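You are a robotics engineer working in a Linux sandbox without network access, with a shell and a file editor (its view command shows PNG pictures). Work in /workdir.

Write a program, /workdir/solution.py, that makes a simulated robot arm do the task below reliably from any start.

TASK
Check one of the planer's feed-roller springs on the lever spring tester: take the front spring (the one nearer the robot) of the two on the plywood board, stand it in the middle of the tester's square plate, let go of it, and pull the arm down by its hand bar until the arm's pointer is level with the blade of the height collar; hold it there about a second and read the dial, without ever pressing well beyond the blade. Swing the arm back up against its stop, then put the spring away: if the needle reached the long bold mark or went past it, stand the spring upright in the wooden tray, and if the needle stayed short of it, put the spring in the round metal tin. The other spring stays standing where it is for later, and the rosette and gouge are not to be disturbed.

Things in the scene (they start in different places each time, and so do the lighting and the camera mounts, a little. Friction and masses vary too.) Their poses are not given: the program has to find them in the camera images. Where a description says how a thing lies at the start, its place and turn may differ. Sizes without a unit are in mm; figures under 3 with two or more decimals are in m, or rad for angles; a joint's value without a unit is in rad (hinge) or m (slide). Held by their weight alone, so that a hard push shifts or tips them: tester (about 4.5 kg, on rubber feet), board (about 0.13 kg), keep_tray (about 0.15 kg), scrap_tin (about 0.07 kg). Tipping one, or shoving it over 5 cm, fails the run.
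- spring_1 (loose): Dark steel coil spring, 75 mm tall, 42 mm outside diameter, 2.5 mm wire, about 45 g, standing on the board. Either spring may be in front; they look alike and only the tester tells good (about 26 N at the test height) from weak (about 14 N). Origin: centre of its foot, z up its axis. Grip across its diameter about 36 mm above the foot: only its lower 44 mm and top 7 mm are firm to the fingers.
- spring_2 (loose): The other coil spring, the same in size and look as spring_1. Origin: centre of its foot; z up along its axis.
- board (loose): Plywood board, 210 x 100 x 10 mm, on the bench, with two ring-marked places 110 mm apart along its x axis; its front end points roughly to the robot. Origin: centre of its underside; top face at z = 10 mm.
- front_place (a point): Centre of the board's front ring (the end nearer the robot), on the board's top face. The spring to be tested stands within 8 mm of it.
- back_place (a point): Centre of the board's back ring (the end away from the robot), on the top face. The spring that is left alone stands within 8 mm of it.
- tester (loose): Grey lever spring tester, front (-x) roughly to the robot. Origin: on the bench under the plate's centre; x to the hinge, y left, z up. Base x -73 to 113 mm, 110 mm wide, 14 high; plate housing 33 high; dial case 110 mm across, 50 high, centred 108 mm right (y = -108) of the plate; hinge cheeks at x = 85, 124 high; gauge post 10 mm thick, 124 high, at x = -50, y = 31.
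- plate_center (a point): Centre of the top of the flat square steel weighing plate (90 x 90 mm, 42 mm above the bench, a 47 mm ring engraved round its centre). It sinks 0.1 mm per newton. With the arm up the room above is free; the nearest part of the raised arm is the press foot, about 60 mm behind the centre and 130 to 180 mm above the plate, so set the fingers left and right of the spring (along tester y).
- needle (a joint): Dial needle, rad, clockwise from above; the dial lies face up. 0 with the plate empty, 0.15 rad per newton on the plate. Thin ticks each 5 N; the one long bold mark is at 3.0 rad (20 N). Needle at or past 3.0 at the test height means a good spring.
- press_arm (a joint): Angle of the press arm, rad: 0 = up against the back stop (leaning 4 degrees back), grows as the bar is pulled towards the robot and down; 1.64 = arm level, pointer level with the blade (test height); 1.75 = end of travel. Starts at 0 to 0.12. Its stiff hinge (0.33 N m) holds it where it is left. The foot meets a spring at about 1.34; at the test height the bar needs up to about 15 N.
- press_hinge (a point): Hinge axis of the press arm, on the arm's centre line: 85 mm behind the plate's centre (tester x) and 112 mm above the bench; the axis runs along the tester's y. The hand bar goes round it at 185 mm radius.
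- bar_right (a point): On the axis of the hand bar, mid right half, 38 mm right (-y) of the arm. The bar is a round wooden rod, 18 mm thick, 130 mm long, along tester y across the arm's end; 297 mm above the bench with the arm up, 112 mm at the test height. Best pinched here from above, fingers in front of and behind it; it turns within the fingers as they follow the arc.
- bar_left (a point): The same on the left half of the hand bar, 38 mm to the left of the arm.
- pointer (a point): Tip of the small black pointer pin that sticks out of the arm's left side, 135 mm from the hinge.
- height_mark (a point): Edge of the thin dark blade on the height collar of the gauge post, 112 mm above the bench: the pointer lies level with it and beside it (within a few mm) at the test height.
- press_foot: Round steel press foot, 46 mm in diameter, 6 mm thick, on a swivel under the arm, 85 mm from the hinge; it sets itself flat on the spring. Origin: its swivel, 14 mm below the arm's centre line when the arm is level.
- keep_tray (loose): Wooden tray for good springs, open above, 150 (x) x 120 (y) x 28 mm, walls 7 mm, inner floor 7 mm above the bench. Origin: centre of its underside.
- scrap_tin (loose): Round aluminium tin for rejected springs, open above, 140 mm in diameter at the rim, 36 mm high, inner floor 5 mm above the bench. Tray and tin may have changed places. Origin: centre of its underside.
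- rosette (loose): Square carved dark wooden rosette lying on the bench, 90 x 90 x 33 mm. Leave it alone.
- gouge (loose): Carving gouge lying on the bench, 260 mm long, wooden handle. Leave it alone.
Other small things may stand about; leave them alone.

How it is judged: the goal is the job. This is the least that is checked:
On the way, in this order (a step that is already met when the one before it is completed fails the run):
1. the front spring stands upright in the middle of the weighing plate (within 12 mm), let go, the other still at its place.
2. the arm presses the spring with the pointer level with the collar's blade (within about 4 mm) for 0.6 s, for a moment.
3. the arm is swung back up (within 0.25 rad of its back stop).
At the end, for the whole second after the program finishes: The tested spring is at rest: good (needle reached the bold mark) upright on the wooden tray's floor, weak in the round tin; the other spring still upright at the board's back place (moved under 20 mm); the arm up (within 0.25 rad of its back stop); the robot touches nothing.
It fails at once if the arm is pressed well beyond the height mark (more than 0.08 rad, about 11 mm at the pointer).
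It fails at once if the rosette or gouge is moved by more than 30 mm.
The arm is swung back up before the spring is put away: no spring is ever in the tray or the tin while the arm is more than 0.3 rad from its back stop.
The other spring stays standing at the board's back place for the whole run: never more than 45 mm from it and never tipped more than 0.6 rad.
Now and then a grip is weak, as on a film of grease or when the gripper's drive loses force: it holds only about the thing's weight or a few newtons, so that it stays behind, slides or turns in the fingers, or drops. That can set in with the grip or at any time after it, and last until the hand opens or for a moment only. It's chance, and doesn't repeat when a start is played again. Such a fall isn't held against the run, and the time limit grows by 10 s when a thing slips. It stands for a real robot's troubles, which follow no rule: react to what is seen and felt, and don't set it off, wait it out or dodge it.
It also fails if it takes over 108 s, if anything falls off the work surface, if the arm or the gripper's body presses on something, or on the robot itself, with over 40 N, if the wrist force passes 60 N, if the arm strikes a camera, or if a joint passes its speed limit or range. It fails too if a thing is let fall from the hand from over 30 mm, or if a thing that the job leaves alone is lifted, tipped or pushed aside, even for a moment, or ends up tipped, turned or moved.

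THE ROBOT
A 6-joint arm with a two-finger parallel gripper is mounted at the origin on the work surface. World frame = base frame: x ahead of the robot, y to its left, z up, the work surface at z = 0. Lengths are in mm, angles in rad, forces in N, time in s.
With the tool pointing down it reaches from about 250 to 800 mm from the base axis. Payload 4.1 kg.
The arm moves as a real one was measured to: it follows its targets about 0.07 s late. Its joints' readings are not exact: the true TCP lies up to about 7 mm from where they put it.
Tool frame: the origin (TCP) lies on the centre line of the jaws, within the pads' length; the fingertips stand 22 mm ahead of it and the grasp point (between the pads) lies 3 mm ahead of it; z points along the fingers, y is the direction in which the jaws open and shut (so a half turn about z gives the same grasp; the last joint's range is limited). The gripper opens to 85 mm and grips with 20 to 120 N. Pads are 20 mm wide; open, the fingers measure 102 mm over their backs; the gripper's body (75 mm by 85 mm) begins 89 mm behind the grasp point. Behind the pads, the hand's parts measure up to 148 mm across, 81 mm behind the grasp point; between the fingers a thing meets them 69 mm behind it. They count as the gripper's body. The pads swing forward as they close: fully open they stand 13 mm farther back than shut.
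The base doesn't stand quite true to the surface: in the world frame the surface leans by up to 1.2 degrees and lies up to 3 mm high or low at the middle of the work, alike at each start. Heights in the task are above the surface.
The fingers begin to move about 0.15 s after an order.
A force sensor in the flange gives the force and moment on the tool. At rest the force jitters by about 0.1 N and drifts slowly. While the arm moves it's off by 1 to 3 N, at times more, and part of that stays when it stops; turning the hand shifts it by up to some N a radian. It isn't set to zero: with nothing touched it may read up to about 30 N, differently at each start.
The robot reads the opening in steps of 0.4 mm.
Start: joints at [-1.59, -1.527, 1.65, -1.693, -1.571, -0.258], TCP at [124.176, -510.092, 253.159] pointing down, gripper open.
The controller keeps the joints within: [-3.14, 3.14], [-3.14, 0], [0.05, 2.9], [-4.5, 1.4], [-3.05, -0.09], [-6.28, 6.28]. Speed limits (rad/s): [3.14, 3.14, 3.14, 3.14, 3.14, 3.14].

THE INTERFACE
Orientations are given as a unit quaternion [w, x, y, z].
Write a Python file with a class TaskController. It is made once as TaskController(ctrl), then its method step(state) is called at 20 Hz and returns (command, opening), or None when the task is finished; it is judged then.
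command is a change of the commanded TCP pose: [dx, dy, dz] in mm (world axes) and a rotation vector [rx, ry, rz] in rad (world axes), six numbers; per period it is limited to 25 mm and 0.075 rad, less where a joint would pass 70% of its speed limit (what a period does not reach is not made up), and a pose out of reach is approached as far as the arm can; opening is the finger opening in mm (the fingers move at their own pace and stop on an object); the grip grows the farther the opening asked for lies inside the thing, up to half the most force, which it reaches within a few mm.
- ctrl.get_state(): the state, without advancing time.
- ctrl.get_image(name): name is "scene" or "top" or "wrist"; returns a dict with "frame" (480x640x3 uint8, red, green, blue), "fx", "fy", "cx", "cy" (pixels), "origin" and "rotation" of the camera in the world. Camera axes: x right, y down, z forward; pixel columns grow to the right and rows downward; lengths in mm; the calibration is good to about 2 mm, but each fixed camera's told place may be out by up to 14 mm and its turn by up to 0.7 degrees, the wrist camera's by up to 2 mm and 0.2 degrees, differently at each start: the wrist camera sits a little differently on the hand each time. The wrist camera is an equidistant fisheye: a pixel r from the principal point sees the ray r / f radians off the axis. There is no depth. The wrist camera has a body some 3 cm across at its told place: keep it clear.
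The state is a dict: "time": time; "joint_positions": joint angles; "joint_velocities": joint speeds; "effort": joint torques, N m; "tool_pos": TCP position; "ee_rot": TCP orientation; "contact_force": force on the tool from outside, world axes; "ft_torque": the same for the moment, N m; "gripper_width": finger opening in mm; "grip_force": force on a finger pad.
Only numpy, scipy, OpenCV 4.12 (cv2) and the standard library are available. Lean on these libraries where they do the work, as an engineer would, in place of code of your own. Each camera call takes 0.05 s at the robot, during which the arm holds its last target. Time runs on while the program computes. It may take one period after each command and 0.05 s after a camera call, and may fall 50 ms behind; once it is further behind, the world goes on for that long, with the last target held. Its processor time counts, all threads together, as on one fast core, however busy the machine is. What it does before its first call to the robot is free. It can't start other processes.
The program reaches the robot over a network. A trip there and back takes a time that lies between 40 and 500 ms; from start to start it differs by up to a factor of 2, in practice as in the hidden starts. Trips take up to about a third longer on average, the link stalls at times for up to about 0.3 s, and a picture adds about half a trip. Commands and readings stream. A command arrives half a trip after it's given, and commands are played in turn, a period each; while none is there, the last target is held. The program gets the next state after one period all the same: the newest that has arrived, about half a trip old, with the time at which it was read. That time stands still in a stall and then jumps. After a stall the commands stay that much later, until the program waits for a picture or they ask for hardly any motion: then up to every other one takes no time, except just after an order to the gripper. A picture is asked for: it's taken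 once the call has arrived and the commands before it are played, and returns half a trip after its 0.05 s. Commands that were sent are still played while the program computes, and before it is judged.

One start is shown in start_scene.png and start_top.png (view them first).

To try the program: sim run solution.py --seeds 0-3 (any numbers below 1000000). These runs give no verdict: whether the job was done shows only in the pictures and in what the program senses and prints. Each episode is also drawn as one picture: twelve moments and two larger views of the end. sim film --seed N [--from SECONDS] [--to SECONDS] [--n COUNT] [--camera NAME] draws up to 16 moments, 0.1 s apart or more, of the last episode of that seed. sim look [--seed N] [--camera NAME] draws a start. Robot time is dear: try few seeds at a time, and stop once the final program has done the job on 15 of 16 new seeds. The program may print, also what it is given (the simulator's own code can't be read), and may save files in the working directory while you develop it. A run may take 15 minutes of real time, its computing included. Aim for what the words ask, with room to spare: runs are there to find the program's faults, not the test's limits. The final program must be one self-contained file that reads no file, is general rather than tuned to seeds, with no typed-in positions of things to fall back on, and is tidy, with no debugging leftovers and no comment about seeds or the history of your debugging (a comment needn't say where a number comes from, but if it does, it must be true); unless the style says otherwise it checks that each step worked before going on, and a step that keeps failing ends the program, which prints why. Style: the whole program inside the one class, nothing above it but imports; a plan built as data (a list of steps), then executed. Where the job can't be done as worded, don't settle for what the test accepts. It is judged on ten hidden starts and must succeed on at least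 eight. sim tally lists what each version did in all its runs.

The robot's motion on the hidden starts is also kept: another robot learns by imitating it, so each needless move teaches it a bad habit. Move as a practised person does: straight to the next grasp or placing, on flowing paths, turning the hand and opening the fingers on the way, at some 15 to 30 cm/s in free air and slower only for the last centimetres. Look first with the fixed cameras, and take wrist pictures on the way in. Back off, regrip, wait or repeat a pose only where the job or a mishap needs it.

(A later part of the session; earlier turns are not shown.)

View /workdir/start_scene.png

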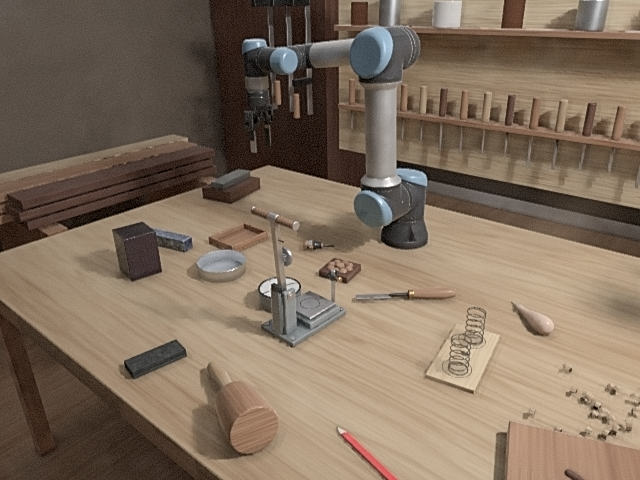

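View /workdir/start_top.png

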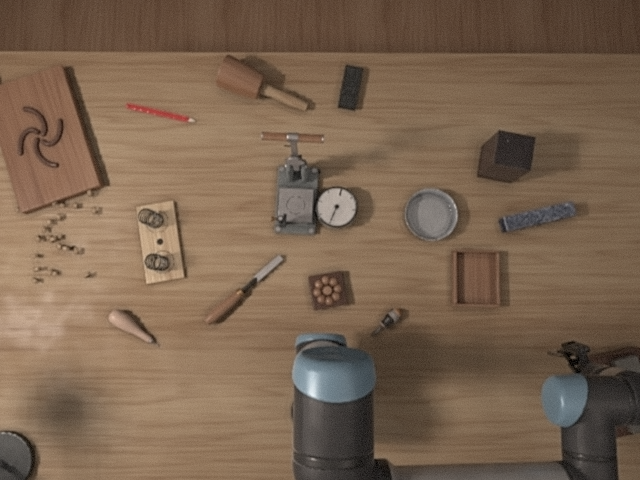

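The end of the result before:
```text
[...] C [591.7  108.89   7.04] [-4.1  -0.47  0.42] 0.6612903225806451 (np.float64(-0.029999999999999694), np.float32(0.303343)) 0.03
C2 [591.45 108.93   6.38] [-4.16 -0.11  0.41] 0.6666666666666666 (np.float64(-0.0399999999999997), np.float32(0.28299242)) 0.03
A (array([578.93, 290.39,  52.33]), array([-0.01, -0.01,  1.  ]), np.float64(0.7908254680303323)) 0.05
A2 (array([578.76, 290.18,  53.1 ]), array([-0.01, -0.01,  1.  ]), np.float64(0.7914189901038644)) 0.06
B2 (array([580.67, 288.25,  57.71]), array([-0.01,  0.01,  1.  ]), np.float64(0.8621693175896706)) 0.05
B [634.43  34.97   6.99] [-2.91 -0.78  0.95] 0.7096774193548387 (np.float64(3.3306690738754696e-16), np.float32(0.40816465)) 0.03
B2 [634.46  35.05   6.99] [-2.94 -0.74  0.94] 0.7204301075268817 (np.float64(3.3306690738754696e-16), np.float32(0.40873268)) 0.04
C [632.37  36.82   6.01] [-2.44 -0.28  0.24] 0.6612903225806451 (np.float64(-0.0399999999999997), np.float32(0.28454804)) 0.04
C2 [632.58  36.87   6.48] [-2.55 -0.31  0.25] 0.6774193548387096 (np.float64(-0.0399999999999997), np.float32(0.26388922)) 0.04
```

```bash
cd /workdir; sim run dev/run.py --seeds 1-1; cat > dev/lg.py <<'E'
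import sys,pickle,numpy as np,cv2
from scipy.spatial.transform import Rotation
np.set_printoptions(precision=1,suppress=True,linewidth=200)
L=pickle.load(open(sys.argv[1],'rb')); G=np.array(L['log']); T=L['pics'][-1]['tester']; R=Rotation.from_euler('ZYX',T[3:]).as_matrix()
t0,t1,k=map(float,sys.argv[2:5])
S=G[(G[:,0]>=t0)&(G[:,0]<=t1)]
for g in S[::int(k)]:
    p=(g[1:4]-T[:3])@R
    print('%.2f'%g[0],p,'a=%.2f'%(np.arctan2(85-p[0],p[2]-114)+.07),'F',(g[4:7]-S[0,4:7])@R,'w',g[7:9],'cmd',(g[9:12]-T[:3])@R,'%.1f'%g[12])
E
cat > dev/pv.py <<'E'
import sys,pickle,numpy as np,cv2
L=pickle.load(open(sys.argv[1],'rb')); P=L['pics']; P=[P[int(i)] for i in sys.argv[2:]] or P[1:]
I=[p['frame'][...,::-1] for p in P]; I+=[I[0]*0]*(-len(I)%3)
cv2.imwrite('/workdir/pics/m0.png',np.vstack([np.hstack(I[i:i+3]) for i in range(0,len(I),3)]))
E
python3 dev/pv.py data/r_a*; python3 dev/lg.py data/r_a* 4.5 40 3
```

View /workdir/pics/m0.png

```text
seed 1: ran (22.96 s, 0.27 s of it while the program computed)
  peaks (forces smoothed over 0.04 s; joint_speed as a share of its limit): {'wrist_N': 20.1, 'joint_speed': 0.51}
  printed:
    /workdir/data/r_a_49274.pkl
    {'tester': 3.8, 'tin': 1.8, 'tray': 3.0, 'board': 3.2, 'front spring': 3.9, 'back spring': 3.3}
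    3.9 spring 1 [538.38 267.48  57.52] [-0.   -0.01  1.  ] 0.34 0.717
    grip True
    7.2 tester 2 [623.81   3.44   5.86   7.66  -0.78   0.27] 0.65
    touch [ 0.07 -0.    2.63]
    11.5 tester 3 [624.81   7.39   6.48   7.95  -0.87   0.5 ] 0.61
    needle (np.float64(0.060000000000000386), np.float32(0.27414837))
    11.5 spring 3 [626.18   3.37  86.19] [-0.02  0.    1.  ] 5.625 0.585
    grip True
    needle (np.float64(2.840000000000003), np.float32(0.38577017))
seed 1 drawn, picture: /workdir/pics/film_21_1.png
1 run
4.52 [-83.7 291.  138.4] a=1.50 F [0. 0. 0.] w [65.9  0. ] cmd [-54.  274.  117.5] 66.0
4.66 [-63.9 280.  129. ] a=1.54 F [ 1.7 -1.9 -0. ] w [65.9  0. ] cmd [-48.3 270.3  84.3] 66.0
4.81 [-49.8 271.5 104.2] a=1.71 F [ 1.1 -1.   1. ] w [65.9  0. ] cmd [-48.7 270.1  61. ] 66.0
4.96 [-48.6 270.1  73.2] a=1.94 F [-1.  -1.9 -1.6] w [65.9  0. ] cmd [-48.8 270.   50.3] 66.0
5.12 [-48.9 270.   55.1] a=2.06 F [ 0.5 -0.9 -0.7] w [65.9  0. ] cmd [-48.8 270.   48.9] 39.0
5.27 [-49.  270.   48.9] a=2.09 F [ 0.4 -0.3 -1. ] w [65.9  0. ] cmd [-48.8 270.   48.9] 39.0
5.41 [-48.9 270.   48.9] a=2.09 F [ 0.3 -0.8 -0.6] w [56.4  0. ] cmd [-48.8 270.   48.9] 39.0
5.57 [-48.6 270.   49.3] a=2.09 F [ 0.3 -0.6  3.5] w [40.  52.6] cmd [-48.8 270.   53.2] 39.0
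5.72 [-48.9 270.   49.8] a=2.09 F [ 0.1 -0.6 -2.3] w [40.  52.6] cmd [-48.5 270.2  72.8] 39.0
5.87 [-48.9 270.   60.3] a=2.02 F [ 0.7 -0.9 -2.6] w [40.  52.6] cmd [-47.9 270.5 109. ] 39.0
6.02 [-48.5 270.3  87.7] a=1.84 F [ 0.4  0.2 -2.9] w [40.  52.6] cmd [-46.6 264.7 148.6] 39.0
6.17 [-47.4 269.7 128. ] a=1.54 F [ 0.5 -0.2 -1.2] w [40.  52.6] cmd [-43.  237.  175.4] 39.0
6.32 [-45.  254.3 162.4] a=1.28 F [-0.6  1.  -1.8] w [40.  52.6] cmd [-38.  195.8 187.5] 39.0
6.46 [-40.8 220.9 181.7] a=1.15 F [ 0.2 -0.4 -1.6] w [40.  52.6] cmd [-33.  152.7 190.3] 39.0
6.62 [-35.6 176.1 189.5] a=1.08 F [-0.   0.2 -1.9] w [40.  52.6] cmd [-28.1 109.5 189.8] 39.0
6.77 [-30.6 132.9 190.1] a=1.06 F [-0.  -1.  -0.7] w [40.  52.6] cmd [-23.2  67.6 189.2] 39.0
6.92 [-25.7  89.8 189.5] a=1.04 F [-1.3  0.3 -2. ] w [40.  52.6] cmd [-19.9  38.1 188.8] 39.0
7.07 [-21.5  52.4 188.9] a=1.03 F [ 0.7 -2.4 -1.4] w [40.  52.6] cmd [-18.4  25.5 188.6] 39.0
7.44 [-18.3  24.3 188.5] a=1.02 F [-0.2 -0.7 -0.9] w [40.  52.6] cmd [-16.4  21.6 186. ] 39.0
7.58 [-17.9  23.9 188.2] a=1.02 F [-0.5 -0.3 -0.6] w [40.  52.6] cmd [ -7.9   8.9 174. ] 39.0
7.74 [-12.5  16.1 181. ] a=1.04 F [-0.6 -0.8  1.3] w [40.  52.6] cmd [ -1.2  -1.8 143.2] 39.0
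7.89 [ -3.3   2.2 160.5] a=1.16 F [ 0.8 -1.2 -0.2] w [40.  52.6] cmd [ -1.   -3.2 109.2] 39.0
8.04 [ -0.9  -3.  124.1] a=1.52 F [-0.7 -0.6 -2.7] w [40.  52.6] cmd [-1.2 -3.3 91.3] 39.0
8.19 [-1.4 -3.2 98.1] a=1.82 F [ 0.3  0.3 -2.8] w [40.  52.6] cmd [-1.4 -3.4 82.8] 39.0
8.33 [-1.4 -3.3 86.8] a=1.95 F [ 0.1 -1.1 -1.1] w [40.  52.6] cmd [-1.4 -3.4 81.4] 39.0
8.49 [-1.5 -3.4 81.4] a=2.00 F [ 0.6 -0.6 -1.5] w [40.  52.6] cmd [-1.4 -3.4 81.4] 39.0
8.64 [-1.4 -3.4 81.4] a=2.00 F [ 0.  -0.7 -0.6] w [40.  52.7] cmd [-1.4 -3.4 81.4] 39.0
8.78 [-1.4 -3.4 81.4] a=2.00 F [-0.1 -0.6 -0.9] w [40.  52.7] cmd [-1.4 -3.4 81.1] 39.0
8.94 [-1.4 -3.4 81.3] a=2.00 F [-0.3 -0.8 -0.1] w [40.  52.7] cmd [-1.4 -3.4 80.7] 39.0
9.09 [-1.3 -3.4 81.1] a=2.01 F [-0.3 -0.6  1.7] w [40.  52.8] cmd [-1.4 -3.4 80.4] 56.0
9.23 [-1.2 -3.5 80.8] a=2.01 F [-0.3 -0.4  4. ] w [40. 53.] cmd [-1.4 -3.4 80.4] 56.0
9.39 [-1.3 -3.5 80.6] a=2.01 F [-0.  -0.6 -0.9] w [43.4  0. ] cmd [-1.4 -3.4 80.4] 56.0
9.54 [-1.4 -3.4 80.4] a=2.01 F [ 0.4 -0.7 -0.8] w [56.  0.] cmd [-1.4 -3.4 89.3] 56.0
9.69 [-1.6 -3.4 82.9] a=1.99 F [ 1.2 -0.7 -1.5] w [56.  0.] cmd [ -1.4  -3.3 114.6] 56.0
9.84 [-1.6 -3.3 99. ] a=1.81 F [ 0.5 -1.3 -1.3] w [56.  0.] cmd [ -1.5  -3.6 154.8] 56.0
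9.99 [ -1.5  -3.2 131.8] a=1.44 F [ 0.3 -0.4 -2.9] w [56.  0.] cmd [ -3.3  -6.9 197.2] 52.0
10.14 [ -2.1  -4.9 174.6] a=1.03 F [ 1.6 -2.1  0.1] w [56.  0.] cmd [ -5.4 -11.2 229. ] 52.0
10.29 [ -4.   -9.  213.3] a=0.80 F [ 2.7 -3.   0.1] w [52.2  0. ] cmd [ -7.4 -15.  252.4] 52.0
10.43 [ -6.1 -12.8 239.1] a=0.70 F [ 0.9 -1.5  0.5] w [51.8  0. ] cmd [ -9.2 -18.7 272.8] 52.0
10.59 [ -8.2 -16.7 262. ] a=0.63 F [ 2.4 -2.3 -1.6] w [51.8  0. ] cmd [ -9.6 -22.5 292.1] 52.0
10.73 [ -9.5 -20.3 280.7] a=0.59 F [ 0.9 -2.4 -1.7] w [51.8  0. ] cmd [ -7.  -26.5 311.3] 52.0
10.89 [ -8.7 -24.3 301. ] a=0.53 F [ 1.7 -2.  -1.7] w [51.8  0. ] cmd [  1.5 -30.9 329.6] 52.0
11.03 [ -4.3 -28.3 319. ] a=0.48 F [ 1.1 -3.1  0.1] w [51.8  0. ] cmd [ 20.8 -35.  341.8] 52.0
11.19 [  9.3 -32.9 336.7] a=0.40 F [ 1.6 -2.   0.4] w [51.8  0. ] cmd [ 51.2 -37.9 342.5] 52.0
11.34 [ 34.1 -36.5 343.3] a=0.29 F [ 3.  -0.6 -0.2] w [51.8  0. ] cmd [ 75.9 -39.9 341.7] 52.0
11.49 [ 64.1 -39.  342.2] a=0.16 F [ 5.  -2.9 -1.8] w [51.8  0. ] cmd [ 84.4 -40.6 341.5] 52.0
11.87 [ 84.4 -40.6 341.3] a=0.07 F [ 3.9 -2.5 -1.2] w [51.8  0. ] cmd [ 84.5 -40.1 332.6] 52.0
12.01 [ 84.5 -40.5 338.9] a=0.07 F [ 4.9 -3.6 -0. ] w [51.8  0. ] cmd [ 84.8 -38.8 312.7] 52.0
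12.17 [ 84.8 -39.5 322.4] a=0.07 F [ 4.4 -1.7 -1.4] w [51.8  0. ] cmd [ 85.  -38.1 301. ] 52.0
12.32 [ 84.9 -38.4 305.7] a=0.07 F [ 4.5 -2.9 -1.5] w [51.8  0. ] cmd [ 85. -38. 299.] 16.0
12.47 [ 85.  -38.  299.2] a=0.07 F [ 4.3 -2.3 -0.3] w [51.8  0. ] cmd [ 85. -38. 299.] 16.0
12.62 [ 85. -38. 299.] a=0.07 F [ 4.5 -2.3 -0. ] w [47.2  0. ] cmd [ 85. -38. 299.] 16.0
12.76 [ 84.9 -38.  299. ] a=0.07 F [ 0.8 -1.9  1.2] w [26.3  0.9] cmd [ 85. -38. 299.] 16.0
13.13 [ 85.  -38.  299.3] a=0.07 F [ 2.9 -2.5  2.5] w [16.4 21.4] cmd [ 76.9 -38.  298.8] 16.0
13.28 [ 82.1 -38.1 299.2] a=0.09 F [ 8.6 -2.1  2.6] w [16.4 21.5] cmd [ 63.5 -38.  297.7] 16.0
13.43 [ 70.5 -38.1 299. ] a=0.15 F [ 7.5 -3.2  2.7] w [16.4 21.3] cmd [ 50.2 -38.  295.7] 16.0
13.58 [ 57.1 -38.2 297.4] a=0.22 F [ 6.9 -4.2  1.6] w [16.4 21.4] cmd [ 37.  -38.  292.7] 16.0
13.73 [ 43.8 -38.3 294.8] a=0.29 F [ 7.  -4.1  3.8] w [16.4 21.7] cmd [ 24.1 -38.  288.7] 16.0
13.88 [ 30.7 -38.3 291.3] a=0.37 F [ 7.2 -5.4  2. ] w [16.4 21.6] cmd [ 11.5 -38.  283.8] 16.0
14.03 [ 18.1 -38.4 286.9] a=0.44 F [ 7.4 -5.   1.5] w [16.4 21.6] cmd [ -0.6 -38.  278. ] 16.0
14.18 [  6.2 -38.4 281.7] a=0.51 F [ 8.8 -6.2  2.9] w [16.4 21.7] cmd [-12.4 -38.  271.3] 16.0
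14.33 [ -5.7 -38.4 275.5] a=0.58 F [ 5.9 -5.9  1.7] w [16.4 21.9] cmd [-23.6 -38.  263.8] 16.0
14.47 [-16.6 -38.5 268.8] a=0.65 F [ 6.5 -4.7  0.5] w [16.4 21.9] cmd [-34.2 -38.  255.4] 16.0
14.63 [-28.2 -38.5 260.5] a=0.73 F [ 5.7 -5.9  1.5] w [16.4 22.1] cmd [-44.2 -38.  246.4] 16.0
14.78 [-38.6 -38.5 251.8] a=0.80 F [ 5.5 -7.   2.1] w [16.4 22.2] cmd [-53.5 -38.  236.6] 16.0
14.93 [-48.3 -38.5 242.4] a=0.87 F [ 5.4 -6.6  1.4] w [16.4 22.3] cmd [-62.1 -38.  226.2] 16.0
15.07 [-56.8 -38.6 232.9] a=0.94 F [ 6.2 -6.8  2. ] w [16.4 22.5] cmd [-69.9 -38.  215.1] 16.0
15.23 [-65.5 -38.6 221.6] a=1.02 F [ 5.2 -6.7  0.9] w [16.4 22.7] cmd [-76.8 -38.  203.6] 16.0
15.38 [-72.9 -38.6 210.3] a=1.09 F [ 6.  -8.5  1.9] w [16.4 22.9] cmd [-82.9 -38.  191.5] 16.0
15.53 [-79.4 -38.7 198.5] a=1.17 F [ 4.8 -7.4  1.3] w [16.4 23.2] cmd [-88.1 -38.  179.1] 16.0
15.68 [-85.2 -38.8 186.3] a=1.24 F [ 3.8 -7.8  1. ] w [16.4 23.5] cmd [-92.4 -38.  166.3] 16.0
15.83 [-90.1 -38.8 173.7] a=1.31 F [ 2.1 -9.3  2.1] w [16.4 23.9] cmd [-95.8 -38.  153.2] 16.0
15.97 [-93.9 -38.9 161.4] a=1.38 F [-0.1 -9.9  3.3] w [16.4 24.3] cmd [-98.1 -38.  139.9] 16.0
16.12 [-97.1 -38.9 148.2] a=1.46 F [-4.5 -9.7  5.1] w [16.4 24.9] cmd [-99.5 -38.  126.8] 16.0
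16.28 [-99.5 -39.  134.1] a=1.53 F [-8.  -8.9  7.8] w [16.4 25.5] cmd [-99.8 -38.  121.5] 16.0
16.43 [-100.6  -39.   123.6] a=1.59 F [-10.2  -9.8   9.4] w [16.4 26. ] cmd [-99.8 -38.  121.5] 16.0
16.58 [-100.7  -39.1  121.8] a=1.60 F [-11.2  -9.5  10. ] w [16.4 26.1] cmd [-99.8 -38.  121.5] 16.0
16.73 [-100.7  -39.1  121.8] a=1.60 F [-11.1  -9.7   9.7] w [16.4 26. ] cmd [-99.7 -38.  123.1] 16.0
17.32 [-100.7  -39.   121.9] a=1.60 F [-10.5  -9.8   8. ] w [16.4 25.9] cmd [-98.9 -38.  134.1] 16.0
17.47 [-100.4  -38.9  127.3] a=1.57 F [ -5.6 -10.5   2.4] w [16.4 25.4] cmd [-96.9 -38.  147.4] 16.0
17.62 [-98.7 -38.9 140.8] a=1.50 F [-2.1 -9.8 -1.6] w [16.4 24.7] cmd [-94.  -38.  160.6] 16.0
17.77 [-96.  -38.8 154. ] a=1.42 F [  2.2 -10.2  -5.2] w [16.4 24. ] cmd [-90.1 -38.  173.6] 16.0
17.92 [-92.7 -38.8 166.2] a=1.35 F [ 5.5 -9.8 -7.4] w [16.4 23.6] cmd [-85.3 -38.  186.2] 16.0
18.07 [-88.  -38.7 179.7] a=1.28 F [ 6.9 -8.8 -7.2] w [16.4 23.2] cmd [-79.6 -38.  198.4] 16.0
18.23 [-82.6 -38.6 192.1] a=1.20 F [ 6.7 -9.4 -8.2] w [16.4 22.8] cmd [-73.  -38.  210.2] 16.0
18.37 [-77.1 -38.6 202.9] a=1.14 F [ 7.  -9.1 -9. ] w [16.4 22.6] cmd [-65.6 -38.  221.4] 16.0
18.52 [-69.9 -38.5 214.8] a=1.06 F [ 4.6 -7.5 -7.4] w [16.4 22.3] cmd [-57.3 -38.  232.1] 16.0
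18.67 [-62.7 -38.5 225.2] a=1.00 F [ 4.2 -7.7 -7.1] w [16.4 22.1] cmd [-48.4 -38.  242.2] 16.0
18.82 [-53.8 -38.4 236.3] a=0.92 F [ 1.5 -6.4 -4.7] w [16.4 22. ] cmd [-38.7 -38.  251.6] 16.0
18.98 [-44.6 -38.4 246.2] a=0.85 F [-1.6 -4.6 -2. ] w [16.4 22. ] cmd [-28.3 -38.  260.2] 16.0
19.12 [-34.7 -38.3 255.5] a=0.77 F [-4.9 -5.1  0.6] w [16.4 22. ] cmd [-17.3 -38.  268.1] 16.0
19.27 [-24.1 -38.3 264.1] a=0.70 F [-5.7 -3.5  5.2] w [16.4 22.1] cmd [ -5.8 -38.  275.2] 16.0
19.43 [-12.9 -38.2 272. ] a=0.62 F [-7.6 -2.4 10. ] w [16.4 22.2] cmd [  6.2 -38.  281.4] 16.0
19.57 [ -1.1 -38.1 279.1] a=0.55 F [-7.  -0.9 11.5] w [16.4 22.1] cmd [ 18.6 -38.  286.7] 16.0
19.73 [ 11.2 -38.  284.8] a=0.48 F [-4.8 -0.9  8.7] w [16.4 21.9] cmd [ 31.3 -38.  291. ] 16.0
19.88 [ 23.9 -38.  289.5] a=0.40 F [-3.7 -1.1  8.7] w [16.4 22. ] cmd [ 44.4 -38.  294.5] 16.0
20.02 [ 36.9 -37.9 293.3] a=0.33 F [-1.8 -0.4  3.7] w [16.4 21.7] cmd [ 57.7 -38.  297. ] 16.0
20.18 [ 50.1 -37.8 296.2] a=0.26 F [-1.1  0.1  3.7] w [16.4 21.5] cmd [ 71.1 -38.  298.5] 16.0
20.32 [ 63.5 -37.8 298.2] a=0.19 F [-0.1 -0.4  4.6] w [16.4 21.7] cmd [ 82.9 -38.  299. ] 16.0
20.48 [ 76.8 -37.7 299.2] a=0.11 F [ 0.4 -0.4  1.7] w [16.4 21.5] cmd [ 85. -38. 299.] 50.0
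20.84 [ 84.8 -37.7 299.3] a=0.07 F [ 0.7 -0.7  3.1] w [16.4 21.6] cmd [ 85. -38. 299.] 50.0
20.98 [ 84.9 -37.8 299.3] a=0.07 F [ 4.2 -2.8 -0.3] w [20.2  0. ] cmd [ 85. -38. 299.] 50.0
21.14 [ 85. -38. 299.] a=0.07 F [ 4.  -3.1 -0.5] w [43.4  0. ] cmd [ 85.2 -37.9 307.9] 50.0
21.29 [ 85.  -37.9 301.9] a=0.07 F [ 4.7 -2.1 -1.6] w [49.9  0. ] cmd [ 85.5 -37.7 330. ] 50.0
21.43 [ 85.2 -37.8 316.1] a=0.07 F [ 4.7 -2.6 -1.5] w [49.9  0. ] cmd [ 85.7 -37.6 342.9] 50.0
```

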